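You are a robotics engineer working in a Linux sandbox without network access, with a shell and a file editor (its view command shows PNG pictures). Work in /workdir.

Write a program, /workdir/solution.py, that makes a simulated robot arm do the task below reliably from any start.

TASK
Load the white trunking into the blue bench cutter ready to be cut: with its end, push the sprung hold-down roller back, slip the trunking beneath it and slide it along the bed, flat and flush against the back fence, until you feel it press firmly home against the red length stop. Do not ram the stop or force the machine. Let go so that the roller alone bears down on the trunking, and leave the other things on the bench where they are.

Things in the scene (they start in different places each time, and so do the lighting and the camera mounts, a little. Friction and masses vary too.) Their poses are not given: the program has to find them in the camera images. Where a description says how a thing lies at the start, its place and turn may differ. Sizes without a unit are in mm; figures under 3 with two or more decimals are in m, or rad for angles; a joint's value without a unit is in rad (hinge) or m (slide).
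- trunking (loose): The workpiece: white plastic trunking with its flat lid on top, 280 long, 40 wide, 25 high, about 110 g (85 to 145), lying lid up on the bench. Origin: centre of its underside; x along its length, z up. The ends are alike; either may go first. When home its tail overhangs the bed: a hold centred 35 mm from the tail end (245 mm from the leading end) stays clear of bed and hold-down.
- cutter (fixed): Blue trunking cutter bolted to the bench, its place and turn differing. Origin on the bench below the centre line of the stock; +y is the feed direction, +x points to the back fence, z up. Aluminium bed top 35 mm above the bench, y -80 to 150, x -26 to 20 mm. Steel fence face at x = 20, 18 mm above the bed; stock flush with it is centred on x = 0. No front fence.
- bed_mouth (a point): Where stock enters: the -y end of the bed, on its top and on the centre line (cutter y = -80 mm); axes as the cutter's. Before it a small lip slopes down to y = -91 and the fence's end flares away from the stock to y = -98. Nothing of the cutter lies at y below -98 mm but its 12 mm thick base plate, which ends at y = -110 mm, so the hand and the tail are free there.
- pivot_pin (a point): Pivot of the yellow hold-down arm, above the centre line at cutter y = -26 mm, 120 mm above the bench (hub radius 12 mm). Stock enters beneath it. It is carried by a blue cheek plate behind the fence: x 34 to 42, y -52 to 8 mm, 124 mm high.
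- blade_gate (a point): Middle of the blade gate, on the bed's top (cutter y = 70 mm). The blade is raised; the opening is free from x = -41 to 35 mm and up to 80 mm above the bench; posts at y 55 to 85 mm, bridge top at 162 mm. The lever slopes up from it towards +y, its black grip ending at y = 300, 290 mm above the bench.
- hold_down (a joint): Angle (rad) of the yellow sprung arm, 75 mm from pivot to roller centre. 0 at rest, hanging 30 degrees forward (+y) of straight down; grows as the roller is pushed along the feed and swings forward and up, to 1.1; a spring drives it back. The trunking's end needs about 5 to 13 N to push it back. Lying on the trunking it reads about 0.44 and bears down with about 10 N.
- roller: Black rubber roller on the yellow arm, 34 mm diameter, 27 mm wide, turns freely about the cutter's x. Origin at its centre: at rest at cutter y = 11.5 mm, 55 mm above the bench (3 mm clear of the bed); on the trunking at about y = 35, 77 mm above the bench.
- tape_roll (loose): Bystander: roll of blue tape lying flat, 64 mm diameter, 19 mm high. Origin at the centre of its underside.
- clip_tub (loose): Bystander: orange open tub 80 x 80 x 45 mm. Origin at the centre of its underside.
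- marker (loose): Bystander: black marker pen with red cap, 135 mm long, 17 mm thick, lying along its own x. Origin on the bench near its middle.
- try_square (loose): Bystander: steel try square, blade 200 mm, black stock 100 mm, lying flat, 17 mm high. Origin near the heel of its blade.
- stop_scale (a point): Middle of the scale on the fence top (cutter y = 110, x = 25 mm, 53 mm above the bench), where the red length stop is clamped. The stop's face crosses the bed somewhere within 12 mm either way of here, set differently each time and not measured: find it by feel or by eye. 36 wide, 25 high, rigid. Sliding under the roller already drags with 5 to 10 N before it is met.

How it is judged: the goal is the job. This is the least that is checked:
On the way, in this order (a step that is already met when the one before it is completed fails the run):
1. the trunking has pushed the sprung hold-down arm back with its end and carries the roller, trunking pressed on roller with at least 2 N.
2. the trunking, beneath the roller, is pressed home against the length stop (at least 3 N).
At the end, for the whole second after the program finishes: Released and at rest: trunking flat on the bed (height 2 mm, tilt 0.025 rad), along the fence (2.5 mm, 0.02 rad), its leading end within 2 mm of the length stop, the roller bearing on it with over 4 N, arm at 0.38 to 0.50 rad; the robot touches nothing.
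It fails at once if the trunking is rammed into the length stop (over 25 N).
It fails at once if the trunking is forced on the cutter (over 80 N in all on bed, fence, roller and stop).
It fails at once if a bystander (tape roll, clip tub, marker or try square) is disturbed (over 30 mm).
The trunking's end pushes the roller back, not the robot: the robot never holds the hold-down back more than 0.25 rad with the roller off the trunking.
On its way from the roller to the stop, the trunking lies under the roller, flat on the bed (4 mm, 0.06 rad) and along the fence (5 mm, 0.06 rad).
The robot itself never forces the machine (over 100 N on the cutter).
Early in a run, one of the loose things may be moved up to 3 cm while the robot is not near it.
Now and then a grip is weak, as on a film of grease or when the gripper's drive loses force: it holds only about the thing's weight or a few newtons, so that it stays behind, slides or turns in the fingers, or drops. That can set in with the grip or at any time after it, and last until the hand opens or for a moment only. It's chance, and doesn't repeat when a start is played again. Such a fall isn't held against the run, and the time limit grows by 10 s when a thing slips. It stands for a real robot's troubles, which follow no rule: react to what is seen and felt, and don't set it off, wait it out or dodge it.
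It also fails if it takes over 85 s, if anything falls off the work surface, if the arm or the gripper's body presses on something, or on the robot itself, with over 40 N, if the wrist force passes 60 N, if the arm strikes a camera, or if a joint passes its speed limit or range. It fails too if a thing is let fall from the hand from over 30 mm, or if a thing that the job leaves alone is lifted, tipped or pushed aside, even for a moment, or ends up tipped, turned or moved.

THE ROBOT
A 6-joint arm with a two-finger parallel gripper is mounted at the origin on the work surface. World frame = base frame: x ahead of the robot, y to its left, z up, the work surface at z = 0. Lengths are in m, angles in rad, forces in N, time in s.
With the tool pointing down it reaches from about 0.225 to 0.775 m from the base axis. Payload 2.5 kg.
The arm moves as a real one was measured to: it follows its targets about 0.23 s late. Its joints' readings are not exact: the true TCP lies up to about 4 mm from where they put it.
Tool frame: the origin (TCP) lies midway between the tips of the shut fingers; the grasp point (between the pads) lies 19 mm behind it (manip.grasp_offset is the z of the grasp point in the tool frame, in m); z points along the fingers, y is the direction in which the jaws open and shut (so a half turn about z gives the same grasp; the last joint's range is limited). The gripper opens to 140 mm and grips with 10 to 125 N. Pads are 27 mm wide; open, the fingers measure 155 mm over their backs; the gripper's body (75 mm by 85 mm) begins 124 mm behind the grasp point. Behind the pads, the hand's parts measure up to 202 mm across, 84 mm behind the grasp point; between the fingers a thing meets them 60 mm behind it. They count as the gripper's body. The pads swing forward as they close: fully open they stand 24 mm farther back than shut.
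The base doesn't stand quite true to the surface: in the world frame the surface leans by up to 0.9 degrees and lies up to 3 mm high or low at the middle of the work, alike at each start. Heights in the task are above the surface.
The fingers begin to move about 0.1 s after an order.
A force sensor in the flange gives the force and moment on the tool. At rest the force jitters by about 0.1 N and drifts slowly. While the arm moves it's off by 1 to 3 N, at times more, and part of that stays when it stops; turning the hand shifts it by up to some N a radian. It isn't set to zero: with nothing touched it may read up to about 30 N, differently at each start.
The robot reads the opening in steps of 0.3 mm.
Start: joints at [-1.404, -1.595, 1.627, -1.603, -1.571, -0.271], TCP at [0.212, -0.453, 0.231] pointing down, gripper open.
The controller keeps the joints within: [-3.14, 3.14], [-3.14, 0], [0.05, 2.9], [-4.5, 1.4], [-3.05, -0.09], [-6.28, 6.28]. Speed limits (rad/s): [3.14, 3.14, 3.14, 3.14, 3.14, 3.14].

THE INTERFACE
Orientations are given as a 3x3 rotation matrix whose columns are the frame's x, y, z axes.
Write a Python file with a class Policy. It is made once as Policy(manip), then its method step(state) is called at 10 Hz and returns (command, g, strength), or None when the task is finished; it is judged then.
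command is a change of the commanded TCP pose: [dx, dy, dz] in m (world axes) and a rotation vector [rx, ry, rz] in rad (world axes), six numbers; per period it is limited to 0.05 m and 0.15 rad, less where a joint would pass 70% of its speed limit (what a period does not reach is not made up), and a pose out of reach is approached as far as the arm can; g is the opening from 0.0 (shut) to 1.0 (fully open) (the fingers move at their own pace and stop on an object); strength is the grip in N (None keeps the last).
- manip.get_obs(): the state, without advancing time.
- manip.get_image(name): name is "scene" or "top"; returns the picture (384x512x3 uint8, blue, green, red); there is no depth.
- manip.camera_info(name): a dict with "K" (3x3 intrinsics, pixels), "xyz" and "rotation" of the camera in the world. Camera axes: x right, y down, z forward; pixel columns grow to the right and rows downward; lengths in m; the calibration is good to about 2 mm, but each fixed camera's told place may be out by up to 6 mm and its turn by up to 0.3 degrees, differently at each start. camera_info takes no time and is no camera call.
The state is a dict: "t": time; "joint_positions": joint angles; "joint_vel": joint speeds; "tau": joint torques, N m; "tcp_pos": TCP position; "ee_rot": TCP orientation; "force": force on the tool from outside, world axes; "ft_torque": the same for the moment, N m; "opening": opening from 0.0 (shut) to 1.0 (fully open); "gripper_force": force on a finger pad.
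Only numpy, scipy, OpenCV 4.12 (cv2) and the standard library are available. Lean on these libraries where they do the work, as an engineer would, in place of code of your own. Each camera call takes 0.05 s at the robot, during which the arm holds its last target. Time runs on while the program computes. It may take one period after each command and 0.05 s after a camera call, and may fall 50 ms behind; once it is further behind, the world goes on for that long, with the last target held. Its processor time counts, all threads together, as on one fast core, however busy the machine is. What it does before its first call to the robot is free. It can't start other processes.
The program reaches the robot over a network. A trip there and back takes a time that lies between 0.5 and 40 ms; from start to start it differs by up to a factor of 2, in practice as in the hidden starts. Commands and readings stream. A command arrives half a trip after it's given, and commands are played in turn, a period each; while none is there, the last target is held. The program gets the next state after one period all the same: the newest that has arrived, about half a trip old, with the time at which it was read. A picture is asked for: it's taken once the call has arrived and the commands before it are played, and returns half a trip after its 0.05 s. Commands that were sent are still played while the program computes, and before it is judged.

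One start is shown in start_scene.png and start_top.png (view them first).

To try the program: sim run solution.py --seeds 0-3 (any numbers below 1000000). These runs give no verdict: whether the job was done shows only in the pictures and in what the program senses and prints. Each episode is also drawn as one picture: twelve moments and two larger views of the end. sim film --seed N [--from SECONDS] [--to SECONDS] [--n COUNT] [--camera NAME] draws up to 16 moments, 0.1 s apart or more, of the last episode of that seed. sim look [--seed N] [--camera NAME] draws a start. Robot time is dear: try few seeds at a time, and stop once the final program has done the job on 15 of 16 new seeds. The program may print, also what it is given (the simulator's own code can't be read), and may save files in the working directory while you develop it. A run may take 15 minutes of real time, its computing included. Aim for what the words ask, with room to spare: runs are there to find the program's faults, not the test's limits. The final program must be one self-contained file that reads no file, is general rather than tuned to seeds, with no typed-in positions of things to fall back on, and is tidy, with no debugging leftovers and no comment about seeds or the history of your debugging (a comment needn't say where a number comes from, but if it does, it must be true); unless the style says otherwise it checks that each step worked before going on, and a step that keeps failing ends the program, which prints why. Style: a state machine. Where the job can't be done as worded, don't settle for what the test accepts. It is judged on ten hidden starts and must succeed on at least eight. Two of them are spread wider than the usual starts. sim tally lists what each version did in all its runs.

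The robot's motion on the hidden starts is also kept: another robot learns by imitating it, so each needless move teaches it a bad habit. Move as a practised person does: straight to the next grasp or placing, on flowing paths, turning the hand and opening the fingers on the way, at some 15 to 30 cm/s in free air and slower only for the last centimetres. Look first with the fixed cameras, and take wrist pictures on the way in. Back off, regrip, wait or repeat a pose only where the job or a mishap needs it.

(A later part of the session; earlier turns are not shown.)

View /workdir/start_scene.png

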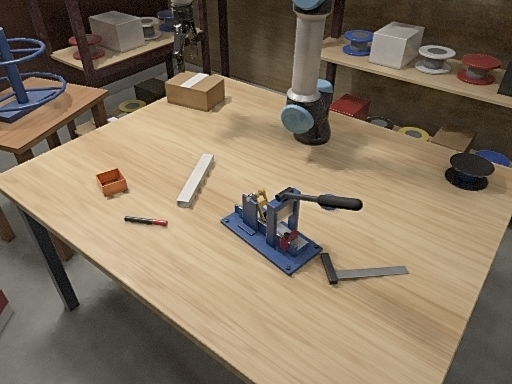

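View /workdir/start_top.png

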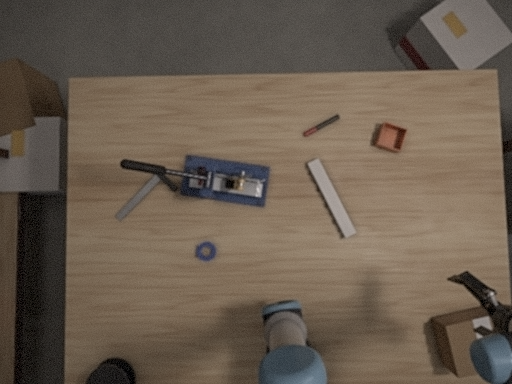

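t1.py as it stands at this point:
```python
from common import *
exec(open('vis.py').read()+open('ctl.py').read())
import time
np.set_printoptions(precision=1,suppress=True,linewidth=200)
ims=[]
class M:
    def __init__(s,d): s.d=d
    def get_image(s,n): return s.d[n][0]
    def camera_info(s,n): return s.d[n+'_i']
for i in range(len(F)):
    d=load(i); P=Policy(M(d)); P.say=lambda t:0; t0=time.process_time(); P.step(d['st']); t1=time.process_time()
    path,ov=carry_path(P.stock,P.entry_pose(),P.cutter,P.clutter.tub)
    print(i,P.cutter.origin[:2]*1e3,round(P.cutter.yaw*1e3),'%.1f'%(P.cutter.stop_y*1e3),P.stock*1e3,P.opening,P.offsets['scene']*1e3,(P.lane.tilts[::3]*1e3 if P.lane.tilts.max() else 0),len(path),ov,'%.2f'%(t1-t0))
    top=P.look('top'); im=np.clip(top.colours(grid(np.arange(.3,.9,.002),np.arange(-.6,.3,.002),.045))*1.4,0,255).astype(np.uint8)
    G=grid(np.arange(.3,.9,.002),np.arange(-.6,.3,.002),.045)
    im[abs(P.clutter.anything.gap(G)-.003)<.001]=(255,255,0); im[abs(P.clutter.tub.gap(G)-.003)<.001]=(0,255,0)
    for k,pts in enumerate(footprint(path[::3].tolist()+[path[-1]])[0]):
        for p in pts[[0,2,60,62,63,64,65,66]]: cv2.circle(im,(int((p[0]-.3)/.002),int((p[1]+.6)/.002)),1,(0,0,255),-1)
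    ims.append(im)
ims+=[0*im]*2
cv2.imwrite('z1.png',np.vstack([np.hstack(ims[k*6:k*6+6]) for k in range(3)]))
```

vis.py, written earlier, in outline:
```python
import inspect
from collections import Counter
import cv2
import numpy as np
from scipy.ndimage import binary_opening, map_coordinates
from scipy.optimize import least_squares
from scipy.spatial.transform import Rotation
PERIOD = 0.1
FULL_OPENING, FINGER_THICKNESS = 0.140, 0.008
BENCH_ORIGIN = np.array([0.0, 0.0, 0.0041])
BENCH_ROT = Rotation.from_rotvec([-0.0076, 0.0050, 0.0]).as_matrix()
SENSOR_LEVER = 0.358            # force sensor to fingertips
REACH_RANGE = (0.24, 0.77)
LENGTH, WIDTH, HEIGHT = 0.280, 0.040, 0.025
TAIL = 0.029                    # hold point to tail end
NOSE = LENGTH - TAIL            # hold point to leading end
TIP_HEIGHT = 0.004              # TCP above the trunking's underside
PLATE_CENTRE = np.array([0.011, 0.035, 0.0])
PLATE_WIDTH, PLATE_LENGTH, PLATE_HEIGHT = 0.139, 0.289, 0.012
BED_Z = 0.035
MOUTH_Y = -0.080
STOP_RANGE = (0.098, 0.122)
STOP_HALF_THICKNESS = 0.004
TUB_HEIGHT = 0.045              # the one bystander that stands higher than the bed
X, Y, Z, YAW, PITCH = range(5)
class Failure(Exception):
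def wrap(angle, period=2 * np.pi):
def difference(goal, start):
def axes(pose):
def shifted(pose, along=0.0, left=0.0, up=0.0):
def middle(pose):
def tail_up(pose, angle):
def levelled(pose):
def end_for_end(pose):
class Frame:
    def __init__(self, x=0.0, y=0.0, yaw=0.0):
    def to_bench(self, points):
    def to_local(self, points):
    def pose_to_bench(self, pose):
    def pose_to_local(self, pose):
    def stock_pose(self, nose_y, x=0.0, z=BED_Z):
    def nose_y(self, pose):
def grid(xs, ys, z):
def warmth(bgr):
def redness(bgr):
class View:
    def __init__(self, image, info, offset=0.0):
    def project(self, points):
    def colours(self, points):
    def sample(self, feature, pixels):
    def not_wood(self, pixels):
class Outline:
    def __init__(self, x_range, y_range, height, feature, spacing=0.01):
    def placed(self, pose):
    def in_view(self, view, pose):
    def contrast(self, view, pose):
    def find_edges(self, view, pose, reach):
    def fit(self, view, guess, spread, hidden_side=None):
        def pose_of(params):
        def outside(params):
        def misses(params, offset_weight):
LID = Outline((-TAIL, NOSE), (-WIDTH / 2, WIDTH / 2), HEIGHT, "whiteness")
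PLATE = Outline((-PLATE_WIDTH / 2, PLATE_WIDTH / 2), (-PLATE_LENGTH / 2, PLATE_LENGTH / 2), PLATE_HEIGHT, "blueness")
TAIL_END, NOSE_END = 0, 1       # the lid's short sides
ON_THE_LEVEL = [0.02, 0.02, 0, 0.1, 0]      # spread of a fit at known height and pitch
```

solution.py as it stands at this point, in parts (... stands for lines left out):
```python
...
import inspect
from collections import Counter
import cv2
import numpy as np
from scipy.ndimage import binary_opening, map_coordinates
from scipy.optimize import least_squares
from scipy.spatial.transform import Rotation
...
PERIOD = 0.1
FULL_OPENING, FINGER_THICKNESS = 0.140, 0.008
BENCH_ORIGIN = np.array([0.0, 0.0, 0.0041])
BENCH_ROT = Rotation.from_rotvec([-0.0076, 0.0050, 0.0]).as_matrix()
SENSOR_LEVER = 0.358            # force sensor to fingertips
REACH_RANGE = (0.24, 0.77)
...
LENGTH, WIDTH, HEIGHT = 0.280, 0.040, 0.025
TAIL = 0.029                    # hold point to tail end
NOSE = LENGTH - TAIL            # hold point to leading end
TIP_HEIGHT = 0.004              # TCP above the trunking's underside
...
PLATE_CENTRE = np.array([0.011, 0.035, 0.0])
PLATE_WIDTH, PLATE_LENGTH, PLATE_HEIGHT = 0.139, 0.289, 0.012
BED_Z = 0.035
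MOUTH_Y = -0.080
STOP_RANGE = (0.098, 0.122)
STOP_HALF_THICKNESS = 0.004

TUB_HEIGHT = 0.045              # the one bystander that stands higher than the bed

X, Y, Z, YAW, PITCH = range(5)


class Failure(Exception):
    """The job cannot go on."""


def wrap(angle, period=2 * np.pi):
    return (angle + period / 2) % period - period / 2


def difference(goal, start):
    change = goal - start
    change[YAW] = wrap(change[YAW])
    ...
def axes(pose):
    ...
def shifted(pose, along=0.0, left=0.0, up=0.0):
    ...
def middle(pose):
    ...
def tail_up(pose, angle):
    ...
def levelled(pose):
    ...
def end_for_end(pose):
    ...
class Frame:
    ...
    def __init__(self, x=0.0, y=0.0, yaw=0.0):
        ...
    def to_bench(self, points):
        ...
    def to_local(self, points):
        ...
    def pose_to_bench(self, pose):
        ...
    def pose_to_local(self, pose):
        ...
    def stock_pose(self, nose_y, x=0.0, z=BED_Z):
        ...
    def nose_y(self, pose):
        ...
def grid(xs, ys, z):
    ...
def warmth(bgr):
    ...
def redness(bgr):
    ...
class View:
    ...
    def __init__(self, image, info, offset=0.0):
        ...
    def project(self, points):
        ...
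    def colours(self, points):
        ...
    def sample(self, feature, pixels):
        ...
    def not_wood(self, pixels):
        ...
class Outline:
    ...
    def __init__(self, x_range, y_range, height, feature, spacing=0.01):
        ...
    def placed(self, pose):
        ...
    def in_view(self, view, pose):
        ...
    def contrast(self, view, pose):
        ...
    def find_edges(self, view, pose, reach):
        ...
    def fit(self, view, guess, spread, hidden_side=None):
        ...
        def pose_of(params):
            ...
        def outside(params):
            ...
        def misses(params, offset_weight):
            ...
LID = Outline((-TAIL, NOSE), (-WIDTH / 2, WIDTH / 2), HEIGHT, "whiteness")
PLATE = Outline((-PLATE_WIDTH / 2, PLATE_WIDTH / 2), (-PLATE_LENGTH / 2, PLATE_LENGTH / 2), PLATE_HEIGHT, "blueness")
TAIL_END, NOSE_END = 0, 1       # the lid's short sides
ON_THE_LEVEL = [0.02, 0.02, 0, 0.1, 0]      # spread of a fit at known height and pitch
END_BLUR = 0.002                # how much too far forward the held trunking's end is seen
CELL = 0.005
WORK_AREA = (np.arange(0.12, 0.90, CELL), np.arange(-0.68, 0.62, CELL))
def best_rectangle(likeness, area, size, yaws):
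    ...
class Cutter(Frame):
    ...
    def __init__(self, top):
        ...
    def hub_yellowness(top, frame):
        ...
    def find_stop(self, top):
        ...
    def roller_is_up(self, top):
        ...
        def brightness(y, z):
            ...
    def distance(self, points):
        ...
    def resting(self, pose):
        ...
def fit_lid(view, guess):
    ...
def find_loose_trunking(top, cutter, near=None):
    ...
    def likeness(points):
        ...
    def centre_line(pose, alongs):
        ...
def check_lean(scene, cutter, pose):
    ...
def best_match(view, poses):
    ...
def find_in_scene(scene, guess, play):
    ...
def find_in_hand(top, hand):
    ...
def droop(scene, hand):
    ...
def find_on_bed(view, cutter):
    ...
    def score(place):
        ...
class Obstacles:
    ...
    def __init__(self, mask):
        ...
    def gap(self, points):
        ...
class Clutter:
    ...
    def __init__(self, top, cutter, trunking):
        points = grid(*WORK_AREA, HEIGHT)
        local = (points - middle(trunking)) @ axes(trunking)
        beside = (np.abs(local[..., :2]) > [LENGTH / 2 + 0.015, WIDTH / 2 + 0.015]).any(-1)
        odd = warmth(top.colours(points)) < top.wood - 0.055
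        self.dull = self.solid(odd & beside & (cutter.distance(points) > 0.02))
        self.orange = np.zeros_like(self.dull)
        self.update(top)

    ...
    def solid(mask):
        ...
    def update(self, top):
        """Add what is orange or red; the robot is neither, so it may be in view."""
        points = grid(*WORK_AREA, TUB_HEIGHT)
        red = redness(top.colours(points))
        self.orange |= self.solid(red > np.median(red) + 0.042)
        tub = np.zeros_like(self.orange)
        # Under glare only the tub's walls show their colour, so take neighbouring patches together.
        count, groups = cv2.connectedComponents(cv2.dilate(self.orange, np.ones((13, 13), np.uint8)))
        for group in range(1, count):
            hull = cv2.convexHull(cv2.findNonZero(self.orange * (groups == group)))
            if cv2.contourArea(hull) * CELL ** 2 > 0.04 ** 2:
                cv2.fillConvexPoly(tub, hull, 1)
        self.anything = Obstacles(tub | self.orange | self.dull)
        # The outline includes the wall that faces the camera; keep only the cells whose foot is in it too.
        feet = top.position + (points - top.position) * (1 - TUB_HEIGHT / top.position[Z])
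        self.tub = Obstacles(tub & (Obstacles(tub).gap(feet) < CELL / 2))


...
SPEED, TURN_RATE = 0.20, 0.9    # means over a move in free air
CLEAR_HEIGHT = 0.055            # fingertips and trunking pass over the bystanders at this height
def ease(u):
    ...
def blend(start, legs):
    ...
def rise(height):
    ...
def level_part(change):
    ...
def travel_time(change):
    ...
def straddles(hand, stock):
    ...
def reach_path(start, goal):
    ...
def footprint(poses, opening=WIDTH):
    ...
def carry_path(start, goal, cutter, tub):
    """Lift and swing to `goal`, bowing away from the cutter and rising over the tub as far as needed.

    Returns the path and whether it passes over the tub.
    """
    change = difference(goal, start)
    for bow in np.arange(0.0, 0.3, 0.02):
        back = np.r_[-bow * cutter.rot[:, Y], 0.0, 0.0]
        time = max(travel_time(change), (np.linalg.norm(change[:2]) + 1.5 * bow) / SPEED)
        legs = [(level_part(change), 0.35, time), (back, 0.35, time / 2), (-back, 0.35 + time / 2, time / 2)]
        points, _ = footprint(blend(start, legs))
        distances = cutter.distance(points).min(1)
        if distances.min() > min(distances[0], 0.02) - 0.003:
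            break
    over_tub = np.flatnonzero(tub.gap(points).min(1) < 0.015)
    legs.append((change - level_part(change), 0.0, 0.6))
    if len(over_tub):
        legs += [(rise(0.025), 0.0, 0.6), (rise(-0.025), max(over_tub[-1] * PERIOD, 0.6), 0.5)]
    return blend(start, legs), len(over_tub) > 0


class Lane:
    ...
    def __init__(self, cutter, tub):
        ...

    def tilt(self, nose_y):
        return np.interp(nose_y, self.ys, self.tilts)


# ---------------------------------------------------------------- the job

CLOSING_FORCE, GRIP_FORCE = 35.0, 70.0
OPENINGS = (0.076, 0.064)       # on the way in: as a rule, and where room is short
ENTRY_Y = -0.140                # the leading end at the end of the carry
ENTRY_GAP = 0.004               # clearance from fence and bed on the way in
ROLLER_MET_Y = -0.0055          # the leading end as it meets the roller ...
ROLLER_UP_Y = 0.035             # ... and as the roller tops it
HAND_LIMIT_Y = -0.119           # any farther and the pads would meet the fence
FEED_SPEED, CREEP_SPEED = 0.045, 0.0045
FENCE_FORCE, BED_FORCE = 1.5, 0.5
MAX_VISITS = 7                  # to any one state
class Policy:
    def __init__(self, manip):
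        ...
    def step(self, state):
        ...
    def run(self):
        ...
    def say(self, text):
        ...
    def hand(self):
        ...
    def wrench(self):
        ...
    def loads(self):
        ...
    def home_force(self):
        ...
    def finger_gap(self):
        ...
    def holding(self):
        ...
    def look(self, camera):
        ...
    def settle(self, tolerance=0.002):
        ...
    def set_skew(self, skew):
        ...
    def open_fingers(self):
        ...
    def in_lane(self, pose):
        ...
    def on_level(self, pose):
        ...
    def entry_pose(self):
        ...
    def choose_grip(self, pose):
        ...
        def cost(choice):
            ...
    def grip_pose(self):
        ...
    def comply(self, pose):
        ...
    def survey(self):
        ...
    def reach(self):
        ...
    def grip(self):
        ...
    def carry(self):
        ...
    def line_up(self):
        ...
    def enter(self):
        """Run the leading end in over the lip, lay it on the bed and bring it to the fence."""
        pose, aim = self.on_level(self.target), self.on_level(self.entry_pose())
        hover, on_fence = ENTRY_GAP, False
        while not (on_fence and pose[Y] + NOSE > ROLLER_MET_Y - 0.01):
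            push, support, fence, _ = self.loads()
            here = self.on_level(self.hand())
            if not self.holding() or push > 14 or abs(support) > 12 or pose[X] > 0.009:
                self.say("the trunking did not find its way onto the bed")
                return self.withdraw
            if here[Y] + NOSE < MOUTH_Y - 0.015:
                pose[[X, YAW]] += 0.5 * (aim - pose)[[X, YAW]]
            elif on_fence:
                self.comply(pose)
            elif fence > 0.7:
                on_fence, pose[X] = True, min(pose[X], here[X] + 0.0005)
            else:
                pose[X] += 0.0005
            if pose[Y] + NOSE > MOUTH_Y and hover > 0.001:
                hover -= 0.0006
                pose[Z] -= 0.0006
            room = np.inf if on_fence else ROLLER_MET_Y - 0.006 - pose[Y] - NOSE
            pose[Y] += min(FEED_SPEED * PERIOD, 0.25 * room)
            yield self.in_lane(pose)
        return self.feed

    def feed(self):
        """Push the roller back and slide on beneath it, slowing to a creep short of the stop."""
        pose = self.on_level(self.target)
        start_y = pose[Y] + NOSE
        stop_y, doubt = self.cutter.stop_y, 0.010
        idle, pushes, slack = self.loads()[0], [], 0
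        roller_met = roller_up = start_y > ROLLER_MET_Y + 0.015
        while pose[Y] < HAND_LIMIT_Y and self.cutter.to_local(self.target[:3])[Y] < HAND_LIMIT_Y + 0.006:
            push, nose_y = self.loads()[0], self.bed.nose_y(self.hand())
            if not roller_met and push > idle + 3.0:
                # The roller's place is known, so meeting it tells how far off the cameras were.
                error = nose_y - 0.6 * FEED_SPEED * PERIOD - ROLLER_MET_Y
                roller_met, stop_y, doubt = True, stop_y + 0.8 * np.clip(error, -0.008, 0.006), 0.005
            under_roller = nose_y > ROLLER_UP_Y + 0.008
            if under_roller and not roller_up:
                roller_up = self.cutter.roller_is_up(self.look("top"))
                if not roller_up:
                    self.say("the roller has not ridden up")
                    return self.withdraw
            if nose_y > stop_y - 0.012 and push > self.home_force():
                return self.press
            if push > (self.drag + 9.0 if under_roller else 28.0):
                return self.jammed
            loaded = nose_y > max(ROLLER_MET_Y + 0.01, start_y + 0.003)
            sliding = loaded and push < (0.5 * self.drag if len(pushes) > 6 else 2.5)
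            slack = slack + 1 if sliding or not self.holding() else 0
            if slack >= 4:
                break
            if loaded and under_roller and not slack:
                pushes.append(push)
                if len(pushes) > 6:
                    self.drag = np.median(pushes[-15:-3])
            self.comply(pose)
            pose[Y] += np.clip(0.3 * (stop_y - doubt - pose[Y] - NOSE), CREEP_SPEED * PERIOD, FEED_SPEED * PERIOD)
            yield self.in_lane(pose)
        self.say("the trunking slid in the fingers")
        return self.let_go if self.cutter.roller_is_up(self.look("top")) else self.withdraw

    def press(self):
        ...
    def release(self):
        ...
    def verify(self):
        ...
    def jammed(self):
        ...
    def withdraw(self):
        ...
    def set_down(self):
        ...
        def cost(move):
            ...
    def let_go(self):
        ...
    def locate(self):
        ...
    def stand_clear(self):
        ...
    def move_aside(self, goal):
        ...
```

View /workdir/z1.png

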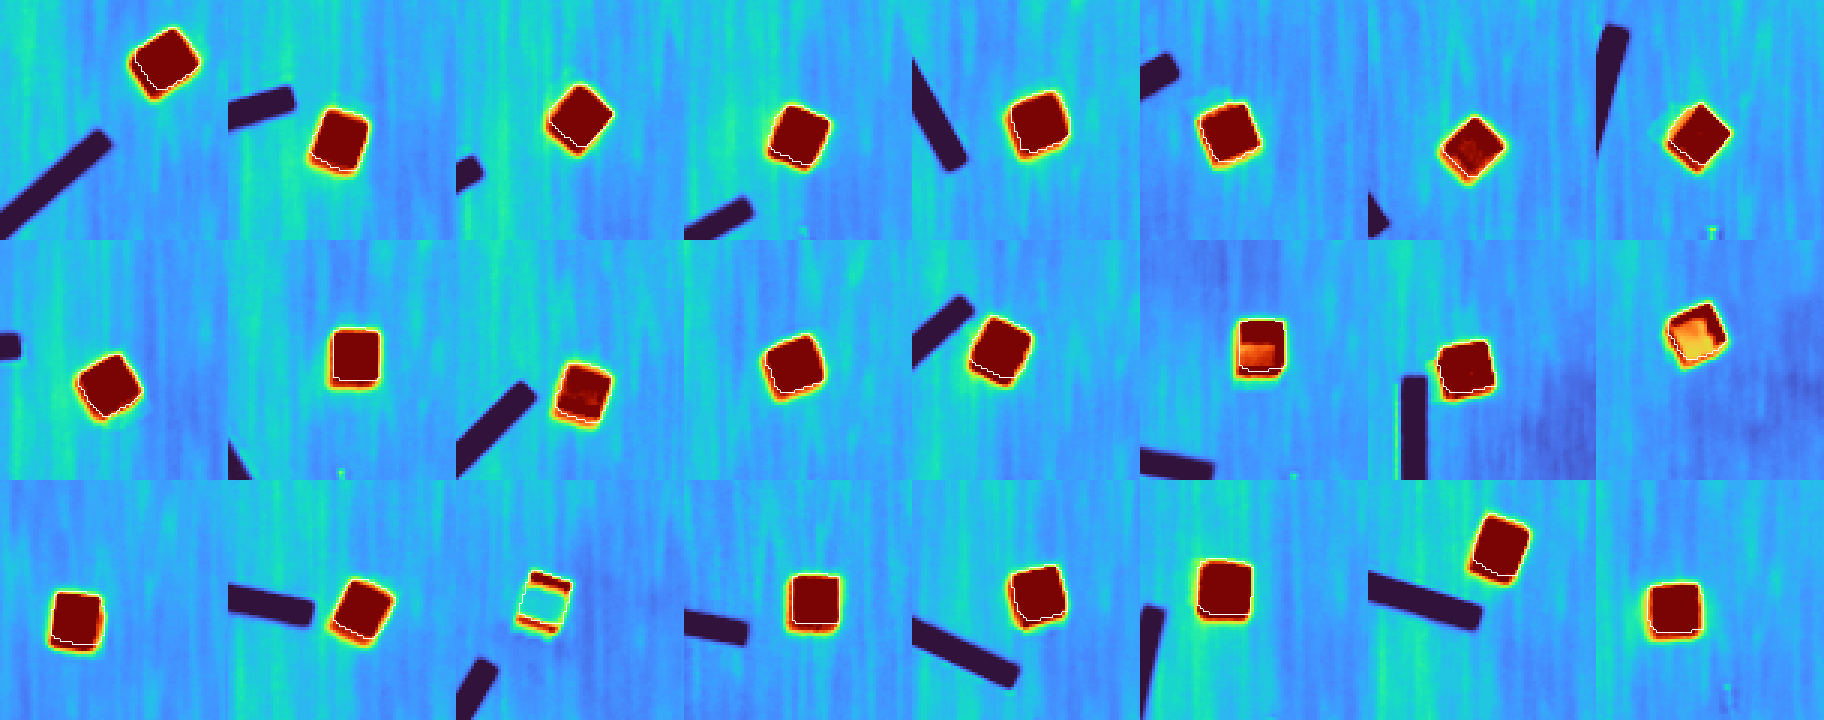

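```bash
cd /workdir; python3 - <<'E'
def rep(s,a,b):
    assert s.count(a)==1,(s.count(a),a); return s.replace(a,b)
s=open('vis.py').read(); c=open('ctl.py').read()
s=rep(s,'''def wrap(angle, period=2 * np.pi):
    return (angle + period / 2) % period - period / 2''','''def wrap(angle):
    return (angle + np.pi) % (2 * np.pi) - np.pi''')
s=rep(s,'''        self.dull = self.solid(odd & beside & (cutter.distance(points) > 0.02))
''','''        self.off_cutter = cutter.distance(points) > 0.02
        self.dull = self.solid(odd & beside & self.off_cutter)
''')
s=rep(s,"self.solid(red > np.median(red) + 0.042)","self.solid((red > np.median(red) + 0.042) & self.off_cutter)")
a=c.index("CLOSING_FORCE, GRIP_FORCE ="); b=c.index("class Policy")
blk=c[a:b].rstrip()+"\n"; c=c[:a]+c[b:]
s=rep(s,"X, Y, Z, YAW, PITCH =","# The job.\n"+blk+"\nX, Y, Z, YAW, PITCH =")
c=rep(c,"min(distances[0], 0.02) - 0.003:","min(distances[0], 0.02) - (0.003 if distances[0] > 0 else 0.015):")
c=rep(c,"sliding or not self.holding() else 0","sliding or (under_roller and not self.holding()) else 0")
c=rep(c,"            elif on_fence:\n","            elif on_fence and fence > 0.3:\n")
c=rep(c,"                pose[X] += 0.0005\n","                on_fence, pose[X] = False, pose[X] + 0.0005\n")
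c=rep(c,"pose[Y] += min(FEED_SPEED * PERIOD, 0.25 * room)","pose[Y] += np.clip(0.25 * room, 0.0, FEED_SPEED * PERIOD)")
open('vis.py','w').write(s); open('ctl.py','w').write(c)
E
cat vis.py ctl.py > solution.py; python3 t1.py | cut -c1-100 | head -7;  sim run solution.py --seeds 200-215 > final1.txt; python3 - <<'E'
import re
for blk in re.split(r'(?m)^(?=seed \d+: )',open('final1.txt').read())[1:]:
    L=blk.splitlines(); print(L[0],re.search(r'\{.*\}',L[1]).group()); print('    ',' '.join(re.sub(r'^\s*[\d.]+ s\s+','',l) for l in L[3:] if 'drawn' not in l))
E
```

```text
0 [557.9 236.9] 225 107.2 [ 675.9 -294.3    0.  2425.8    0. ] 0.076 [16.3  2.   0. ] 0 12 False 0.3
1 [548.5  51. ] -245 117.7 [ 601.2 -372.2    0.  2851.1    0. ] 0.076 [0.4 3.8 0. ] 0 21 False 0.32
2 [598.2 135. ] -205 110.4 [ 533.4 -250.8    0.  2595.4    0. ] 0.076 [-1.3  9.3  0. ] 0 18 False 0.
3 [508.3 224.2] -210 116.9 [ 606.4 -182.3    0.  2627.7    0. ] 0.076 [-5.4 -5.5  0. ] 0 18 False 0.
4 [539.2  79.1] -113 98.1 [ 474.9 -482.5    0.  1060.4    0. ] 0.076 [ 4.2 -5.9  0. ] 0 13 False 0.3
5 [600.9  18.7] 41 100.7 [ 549.4 -422.4    0.  2617.9    0. ] 0.076 [ 6.1 10.7  0. ] [110.4 101.2  9
6 [522.4 111.9] -62 122.0 [ 394.5 -358.8    0.   957.8    0. ] 0.076 [5.1 2.2 0. ] 0 11 False 0.34
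seed 200: ran (16.27 s, 0.16 s of it while the program computed) {'wrist_N': 15.82, 'joint_speed': 0.28}
     survey reach grip carry line_up enter feed press home at y = 112 mm (seen at 113): push 15.4 N, drag 6.5 N, fence 3.6 N, bed 1.9 N release verify the trunking is loaded
seed 201: ran (18.93 s, 0.19 s of it while the program computed) {'wrist_N': 16.58, 'joint_speed': 0.37}
     survey reach grip carry the trunking slipped in the carry set_down let_go locate reach grip carry line_up enter feed press home at y = 117 mm (seen at 115): push 16.0 N, drag 7.4 N, fence 2.3 N, bed -1.2 N release verify the trunking is loaded
seed 202: ran (17.2 s, 0.19 s of it while the program computed) {'wrist_N': 14.9, 'joint_speed': 0.37}
     survey reach grip carry line_up enter feed press home at y = 108 mm (seen at 105): push 14.7 N, drag 5.5 N, fence 3.0 N, bed 0.1 N release verify the trunking is loaded
seed 203: ran (17.12 s, 0.21 s of it while the program computed) {'wrist_N': 14.79, 'joint_speed': 0.31}
     survey reach reach grip carry line_up enter feed press home at y = 101 mm (seen at 106): push 14.3 N, drag 5.6 N, fence 2.7 N, bed 0.2 N release verify the trunking is loaded
seed 204: ran (16.1 s, 0.18 s of it while the program computed) {'wrist_N': 16.55, 'joint_speed': 0.46}
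     survey reach grip carry line_up enter feed press home at y = 99 mm (seen at 98): push 16.2 N, drag 7.0 N, fence 3.5 N, bed 2.0 N release verify the trunking is loaded
seed 205: ran (26.66 s, 0.31 s of it while the program computed) {'wrist_N': 17.06, 'joint_speed': 0.45}
     survey reach reach grip carry line_up the trunking does not sit true in the hand set_down let_go locate reach grip carry the trunking slipped in the carry set_down let_go locate reach grip carry the trunking slipped in the carry set_down let_go locate reach grip carry line_up enter feed press home at y = 108 mm (seen at 110): push 16.4 N, drag 6.4 N, fence 2.7 N, bed -0.2 N release verify the trunking is loaded
seed 206: ran (15.56 s, 0.14 s of it while the program computed) {'wrist_N': 17.9, 'joint_speed': 0.54}
     survey reach grip carry line_up enter feed press home at y = 122 mm (seen at 122): push 17.6 N, drag 7.6 N, fence 2.5 N, bed -0.4 N release verify the trunking is loaded
seed 207: ran (16.88 s, 0.15 s of it while the program computed) {'wrist_N': 15.26, 'joint_speed': 0.3}
     survey reach reach grip carry line_up enter feed press home at y = 119 mm (seen at 119): push 15.1 N, drag 6.4 N, fence 2.5 N, bed 0.9 N release verify the trunking is loaded
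seed 208: ran (16.6 s, 0.12 s of it while the program computed) {'wrist_N': 17.28, 'joint_speed': 0.54}
     survey reach grip carry line_up enter feed press home at y = 122 mm (seen at 122): push 16.8 N, drag 7.4 N, fence 2.9 N, bed -0.2 N release verify the trunking is loaded
seed 209: ran (20.91 s, 0.17 s of it while the program computed) {'wrist_N': 18.26, 'joint_speed': 0.26}
     survey reach grip carry line_up the trunking does not sit true in the hand set_down let_go locate reach grip carry line_up enter feed press home at y = 101 mm (seen at 103): push 18.6 N, drag 7.8 N, fence 3.1 N, bed 1.2 N release verify the trunking is loaded
seed 210: ran (16.41 s, 0.12 s of it while the program computed) {'wrist_N': 15.93, 'joint_speed': 0.4}
     survey reach grip carry line_up enter feed press home at y = 96 mm (seen at 99): push 16.2 N, drag 7.9 N, fence 2.1 N, bed -1.2 N release verify the trunking is loaded
seed 211: ran (15.74 s, 0.19 s of it while the program computed) {'wrist_N': 15.63, 'joint_speed': 0.33}
     survey reach reach grip carry line_up enter feed press home at y = 107 mm (seen at 107): push 14.9 N, drag 7.2 N, fence 2.7 N, bed 0.5 N release verify the trunking is loaded
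seed 212: ran (15.94 s, 0.12 s of it while the program computed) {'wrist_N': 16.24, 'joint_speed': 0.54}
     survey reach grip carry line_up enter feed press home at y = 107 mm (seen at 103): push 15.6 N, drag 7.4 N, fence 2.7 N, bed -0.8 N release verify the trunking is loaded
seed 213: ran (15.42 s, 0.13 s of it while the program computed) {'wrist_N': 15.94, 'joint_speed': 0.29}
     survey reach grip carry line_up enter feed press home at y = 109 mm (seen at 109): push 15.6 N, drag 7.4 N, fence 2.6 N, bed 0.0 N release verify the trunking is loaded
seed 214: ran (16.47 s, 0.18 s of it while the program computed) {'wrist_N': 16.02, 'joint_speed': 0.42}
     survey reach reach grip carry line_up enter feed press home at y = 118 mm (seen at 122): push 15.6 N, drag 6.6 N, fence 2.2 N, bed -1.8 N release verify the trunking is loaded
seed 215: ran (16.16 s, 0.18 s of it while the program computed) {'wrist_N': 15.68, 'joint_speed': 0.59}
     survey reach reach grip carry line_up enter feed press home at y = 114 mm (seen at 112): push 13.9 N, drag 6.1 N, fence 2.5 N, bed -2.2 N release verify the trunking is loaded 16 run
```

```bash
cd /workdir; grep -A22 "^seed 209:" final1.txt | grep -n "sit true"; grep -A22 "^seed 205:" final1.txt | grep "sit true"; sim film --seed 209 --from 3 --to 7.5 --n 9;  sim film --seed 205 --from 4 --to 8 --n 9; grep drawn final1.txt | head -2
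cat > t7.py <<'E'
import pickle,glob
from vis import *
T=[]
for f in sorted(glob.glob('logs/run*'))[-12:]:
    P=pickle.load(open(f,'rb'))['pics']; v0=View(P[0][1],P[0][2]); c=Cutter(v0); v=View(P[-2][1],P[-2][2])
    pts=c.to_bench(grid(np.arange(-.05,.05,.0007),np.arange(-.19,.16,.0007),.06)); o=np.clip(v.colours(pts)*1.5,0,255).astype(np.uint8)
    for x in(-.02,.02): o[::5,int((x+.05)/.0007)]=(0,0,255)
    o[int((c.stop_y+.19)/.0007),::4]=(0,255,0); T.append(o)
cv2.imwrite('z2.png',np.hstack(T))
import re
ims=[cv2.imread(p) for p in re.findall(r'picture: (\S+)',open('final1.txt').read())]
cv2.imwrite('z1.png',np.vstack([np.hstack([np.hstack([cv2.resize(i[:225,:300][50:190,20:260],(240,140)),cv2.resize(i[675:,600:][100:380,40:520],(240,140),interpolation=cv2.INTER_AREA)]) for i in ims[k*4:k*4+4]]) for k in range(4)]))
E
python3 t7.py; ls -t pics | head -3
```

View /workdir/z1.png

View /workdir/z2.png

```text
9:      6.3 s  the trunking does not sit true in the hand
      6.4 s  the trunking does not sit true in the hand
picture: /workdir/pics/part_1_209.png
picture: /workdir/pics/part_2_205.png
seed 200 drawn, picture: /workdir/pics/film_72_200.png
seed 201 drawn, picture: /workdir/pics/film_72_201.png
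part_2_205.png
part_1_209.png
film_72_215.png
```

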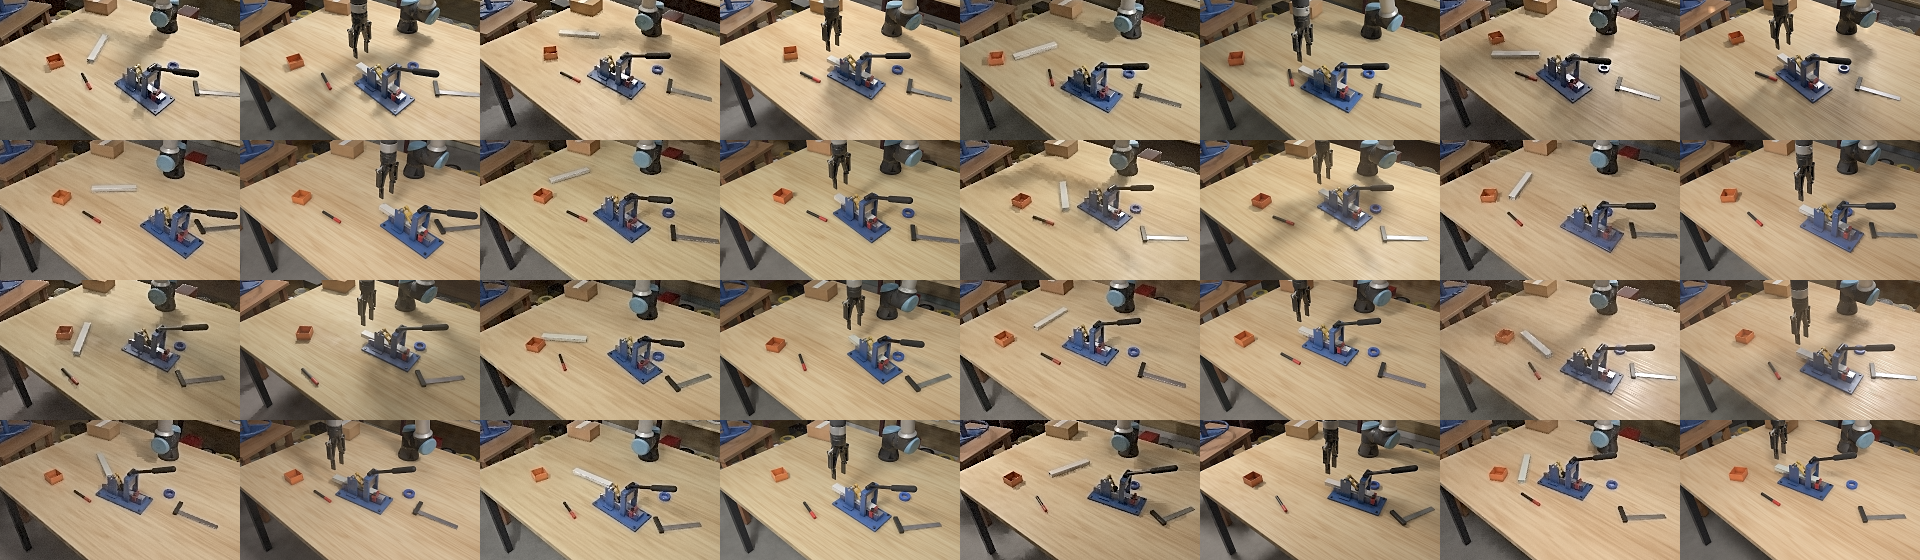

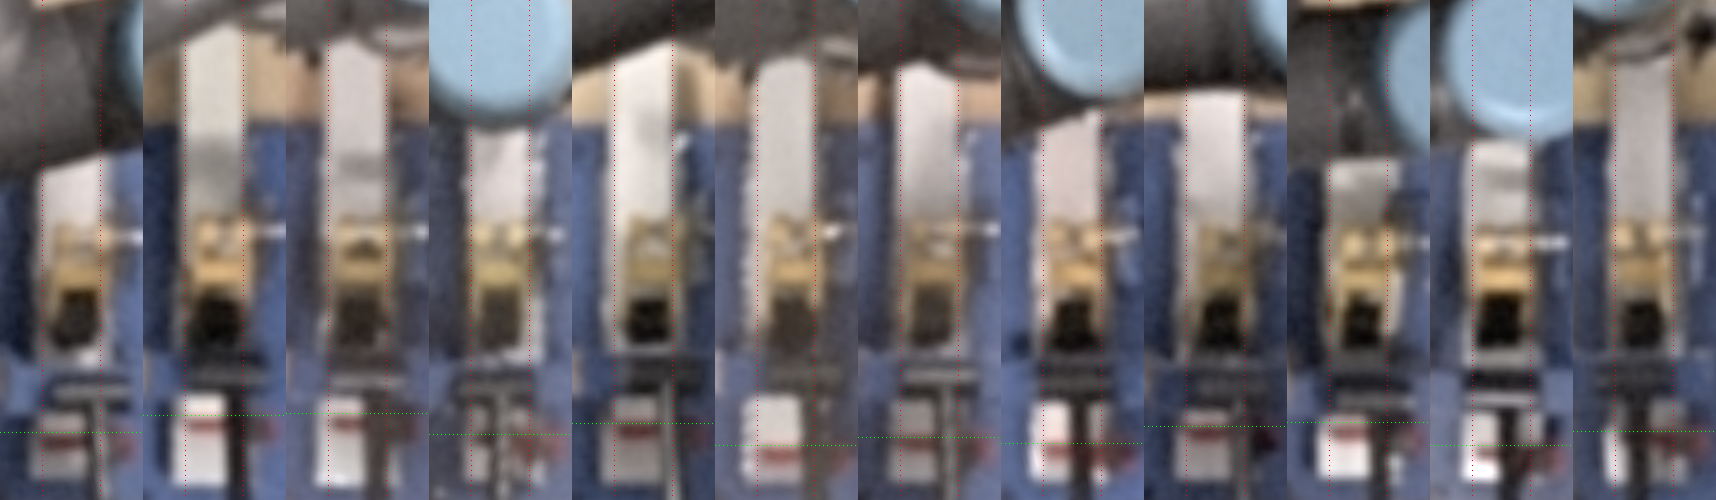

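View /workdir/pics/part_1_209.png

View /workdir/pics/part_2_205.png

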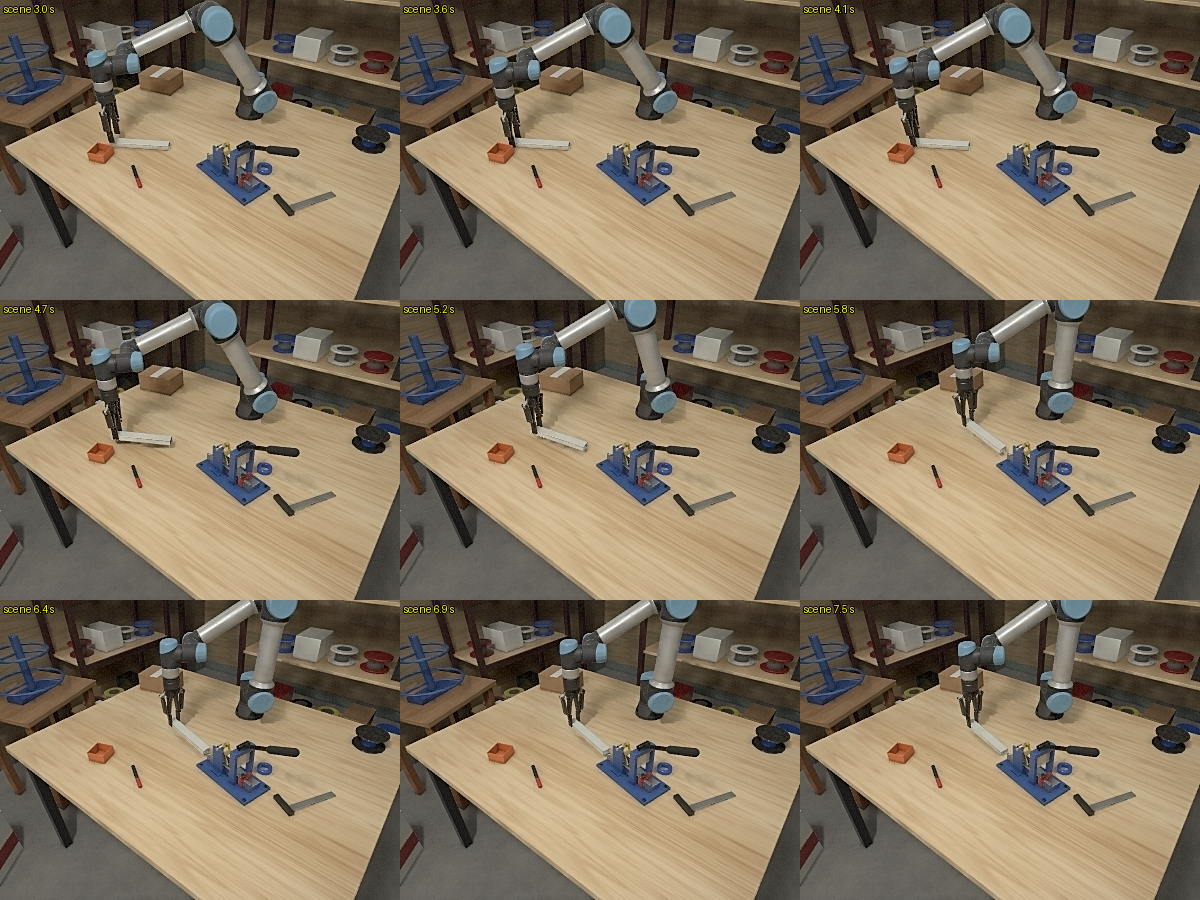

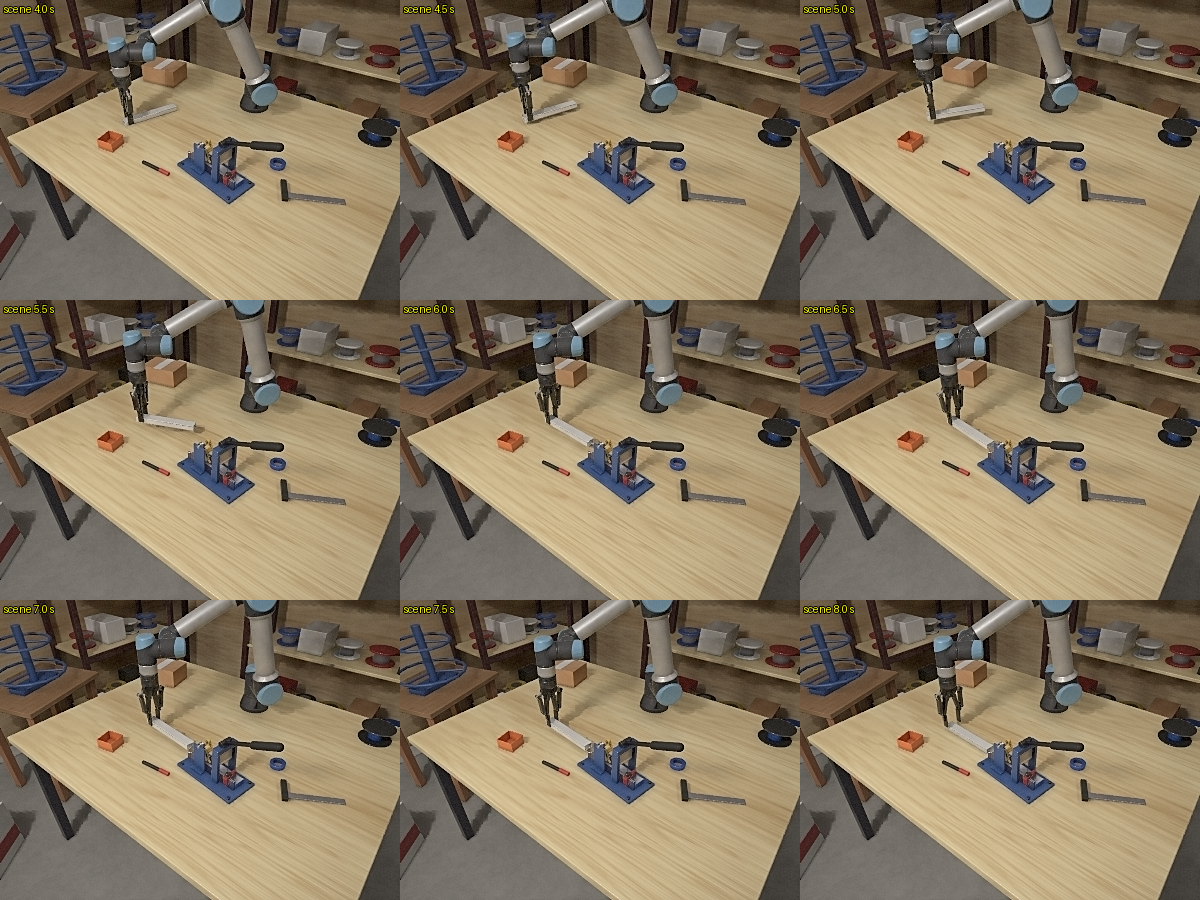

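```bash
cd /workdir; (cat solution.py hook.py; cat <<'E'
_d=droop; _f=find_in_hand
def droop(*a):
    r=_d(*a); print('droop %.3f'%r); return r
def find_in_hand(t,h):
    r=_f(t,h); print('inhand',None if r is None else (r-h)*1e3); return r
E
) > dev.py; sim run dev.py --seeds 205 & sim run dev.py --seeds 209; wait
```

```text
seed 209: ran (16.45 s, 0.08 s of it while the program computed)
  peaks (forces smoothed over 0.04 s; joint_speed as a share of its limit): {'wrist_N': 17.71, 'joint_speed': 0.26}
  printed:
    5250136
    droop 0.003
    inhand [  3.4   -4.67   0.   -10.48   0.  ]
    droop -0.000
    survey@0.0 reach@0.0 grip@3.6 carry@3.9 line_up@5.8 enter@6.3 feed@9.0 press@13.6 home at y = 101 mm (seen at 103): push 16.7 N, drag 7.3 N, fence 3.2 N, bed 1.6 N@13.9
    release@13.9
    verify@15.0 the trunking is loaded@15.0
    fence x -0.9 at y -52 | roller y -3.6 peak 14.9 | drag 7.3 | stop seen 103.1 felt 101.1 push 17.2 | end x -1.7 z 35.8 yaw -5.7 loads [7.69 0.12 2.06 0.34] grips 1
seed 209 drawn, picture: /workdir/pics/film_73_209.png
1 run
seed 205: ran (20.88 s, 0.24 s of it while the program computed)
  peaks (forces smoothed over 0.04 s; joint_speed as a share of its limit): {'wrist_N': 15.93, 'joint_speed': 0.45}
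  printed:
    6080018
    droop -0.025
    inhand [ 1.57  3.55  0.   10.21  0.  ]
    droop 0.105
    survey@0.0 reach@0.0 reach@2.0 grip@3.7 carry@4.0 line_up@5.9 the trunking does not sit true in the hand@6.4
    droop 0.001
    inhand [ 0.65  1.48  0.   -1.27  0.  ]
    droop -0.005
    set_down@6.4 let_go@7.6 locate@8.1 reach@8.1 grip@8.9 carry@9.2 line_up@10.2 enter@10.7 feed@13.4 press@18.0 home at y = 108 mm (seen at 110): push 14.6 N, drag 5.7 N, fence 3.2 N, bed 0.8 N@18.3
    release@18.3
    verify@19.4 the trunking is loaded@19.4
    fence x 0.6 at y -38 | roller y -3.3 peak 10.9 | drag 5.6 | stop seen 110.2 felt 107.9 push 14.3 | end x -0.3 z 35.9 yaw -5.9 loads [5.5  0.35 2.44 0.36] grips 2
seed 205 drawn, picture: /workdir/pics/film_74_205.png
1 run
```

```bash
cd /workdir; cat > t8.py <<'E'
import pickle,glob
from vis import *
np.set_printoptions(precision=2,suppress=True,linewidth=200)
d=pickle.load(open(glob.glob('logs/*6080018.pkl')[0],'rb')); P=d['pics']; print(d['off']); T=[]
for k in (4,len(P)-5):
    h=P[k][3]; q=find_in_hand(View(P[k][1],P[k][2]),h); v=View(P[k+1][1],P[k+1][2],d['off']['scene'])
    for dz in(-.008,-.004,0,.004,.008): print(np.array([LID.contrast(v,q+[0,0,dz,0,-a]).mean() for a in np.arange(-.08,.2,.02)]))
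    a=droop(v,q); print(a); o=v.project(shifted(q,.12)[:3]).astype(int)-[55,45]; s=8
    for im in (P[k+1][1],np.dstack([np.clip((v.whiteness-4)*170,0,255).astype(np.uint8)]*3)):
        z=cv2.resize(im[o[1]:o[1]+90,o[0]:o[0]+110],None,fx=s,fy=s,interpolation=cv2.INTER_CUBIC)
        for pp,col in((q,(0,0,255)),(q-[0,0,0,0,a],(0,200,0))):
            for p in v.project(LID.placed(pp)): cv2.circle(z,tuple(((p-o+.5)*s).astype(int).tolist()),2,col,-1)
        T.append(z)
cv2.imwrite('z1.png',np.vstack([np.hstack(T[:2]),np.hstack(T[2:])]))
E
python3 t8.py
```

View /workdir/z1.png

```text
{'top': array([0., 0., 0.]), 'scene': array([-0.  , -0.01,  0.  ])}
[0.55 0.56 0.62 0.68 0.7  0.74 0.59 0.64 0.62 0.55 0.42 0.34 0.28 0.26 0.25]
[0.44 0.51 0.52 0.63 0.63 0.63 0.64 0.57 0.65 0.61 0.54 0.43 0.35 0.3  0.28]
[0.31 0.44 0.51 0.54 0.63 0.63 0.62 0.59 0.58 0.65 0.61 0.55 0.44 0.35 0.3 ]
[0.2  0.29 0.44 0.5  0.56 0.65 0.64 0.64 0.57 0.61 0.66 0.63 0.53 0.43 0.37]
[0.08 0.12 0.2  0.4  0.46 0.57 0.62 0.62 0.62 0.55 0.61 0.63 0.61 0.51 0.41]
0.10530639560365401
[0.6  0.62 0.69 0.73 0.73 0.76 0.63 0.66 0.61 0.55 0.44 0.3  0.27 0.25 0.23]
[0.5  0.57 0.59 0.7  0.69 0.67 0.67 0.59 0.64 0.6  0.55 0.42 0.33 0.3  0.26]
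[0.34 0.46 0.57 0.61 0.71 0.69 0.66 0.61 0.6  0.62 0.59 0.53 0.41 0.34 0.31]
[0.23 0.32 0.48 0.56 0.65 0.72 0.71 0.69 0.61 0.65 0.65 0.62 0.54 0.4  0.35]
[0.08 0.14 0.23 0.44 0.51 0.66 0.69 0.68 0.67 0.56 0.64 0.63 0.61 0.54 0.41]
-0.005078597921782414
```

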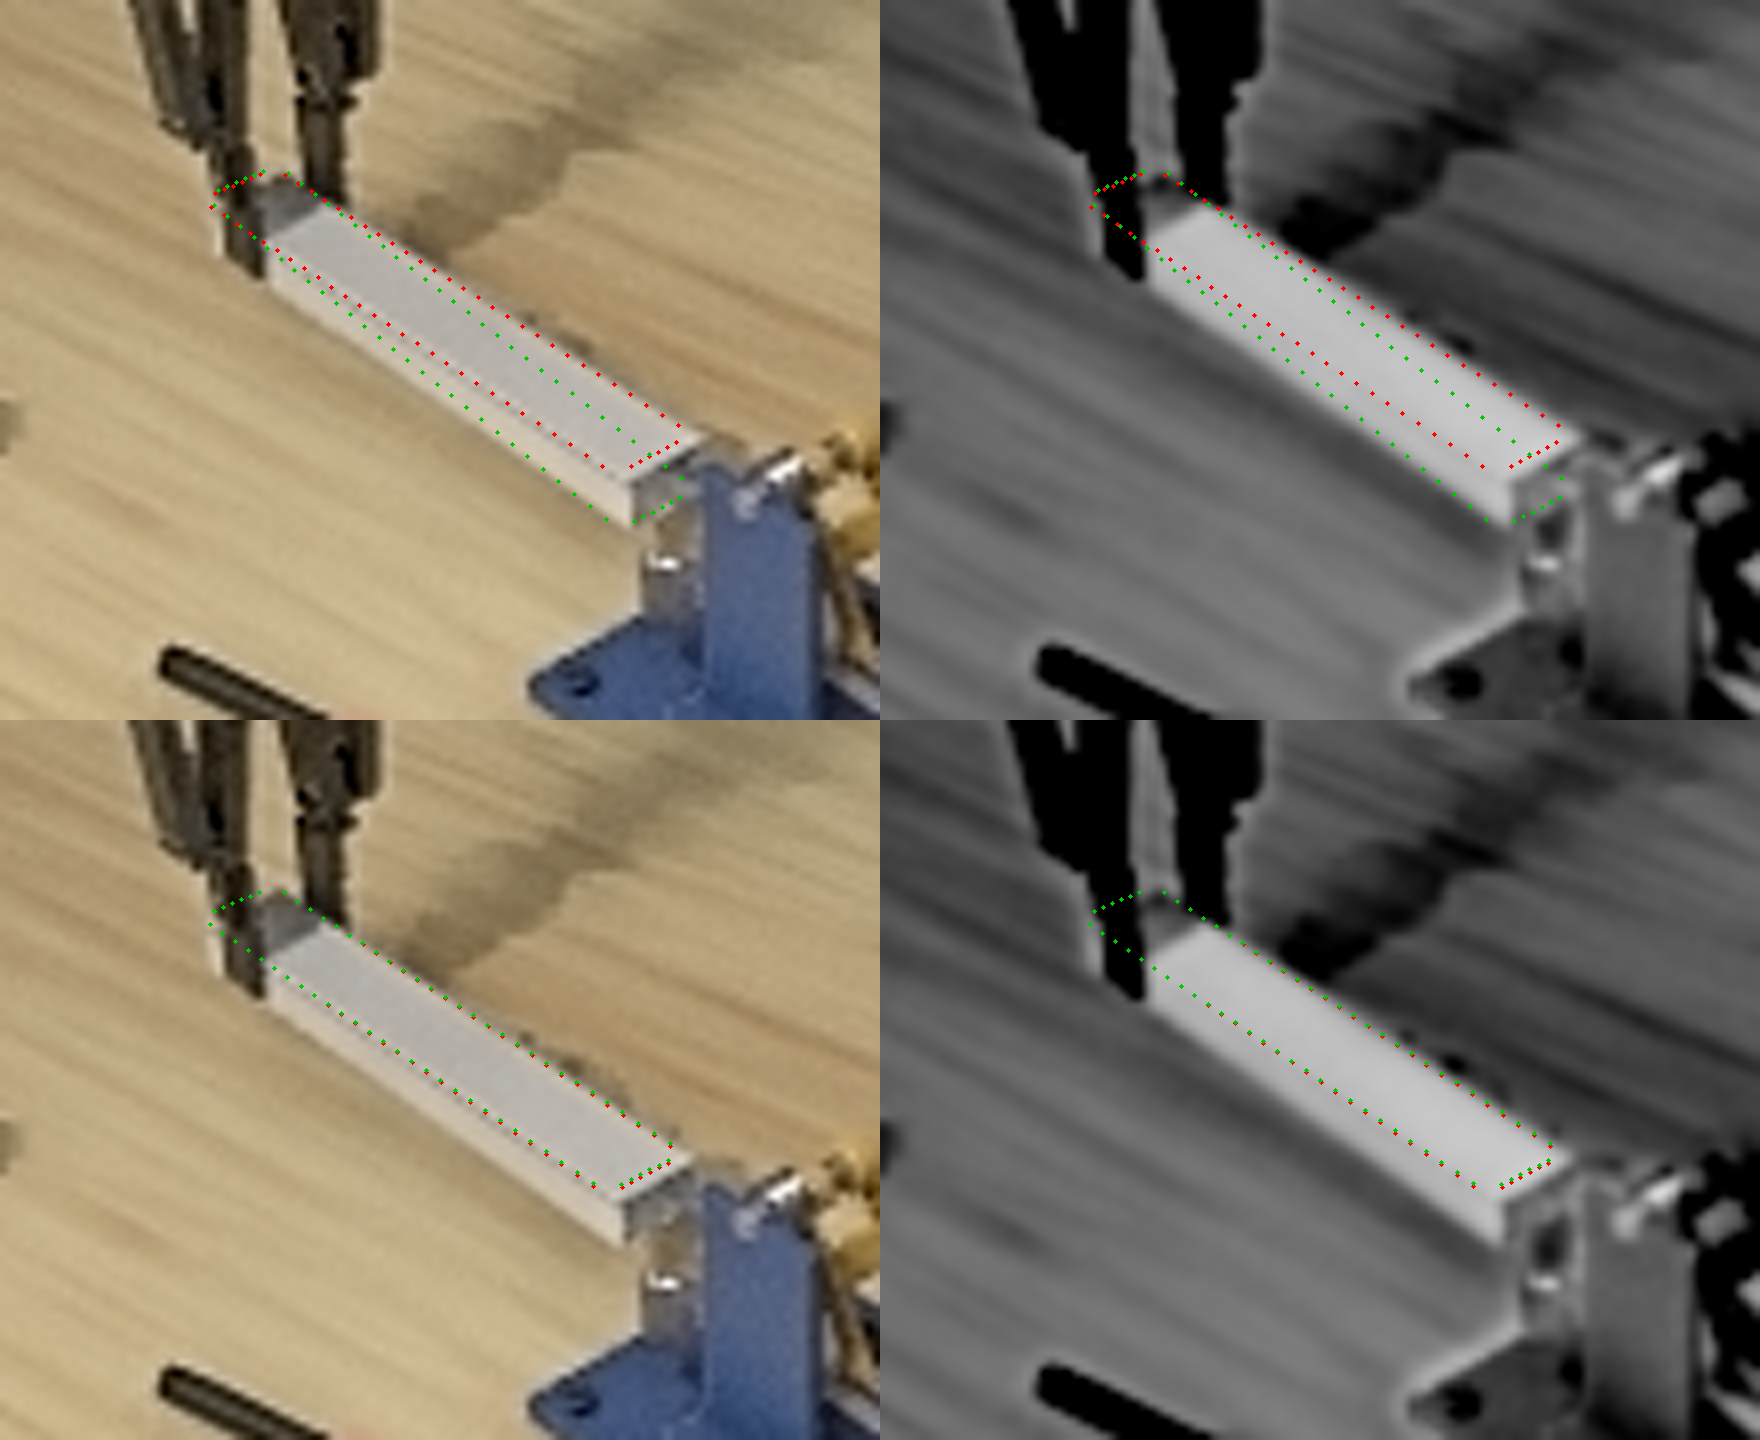

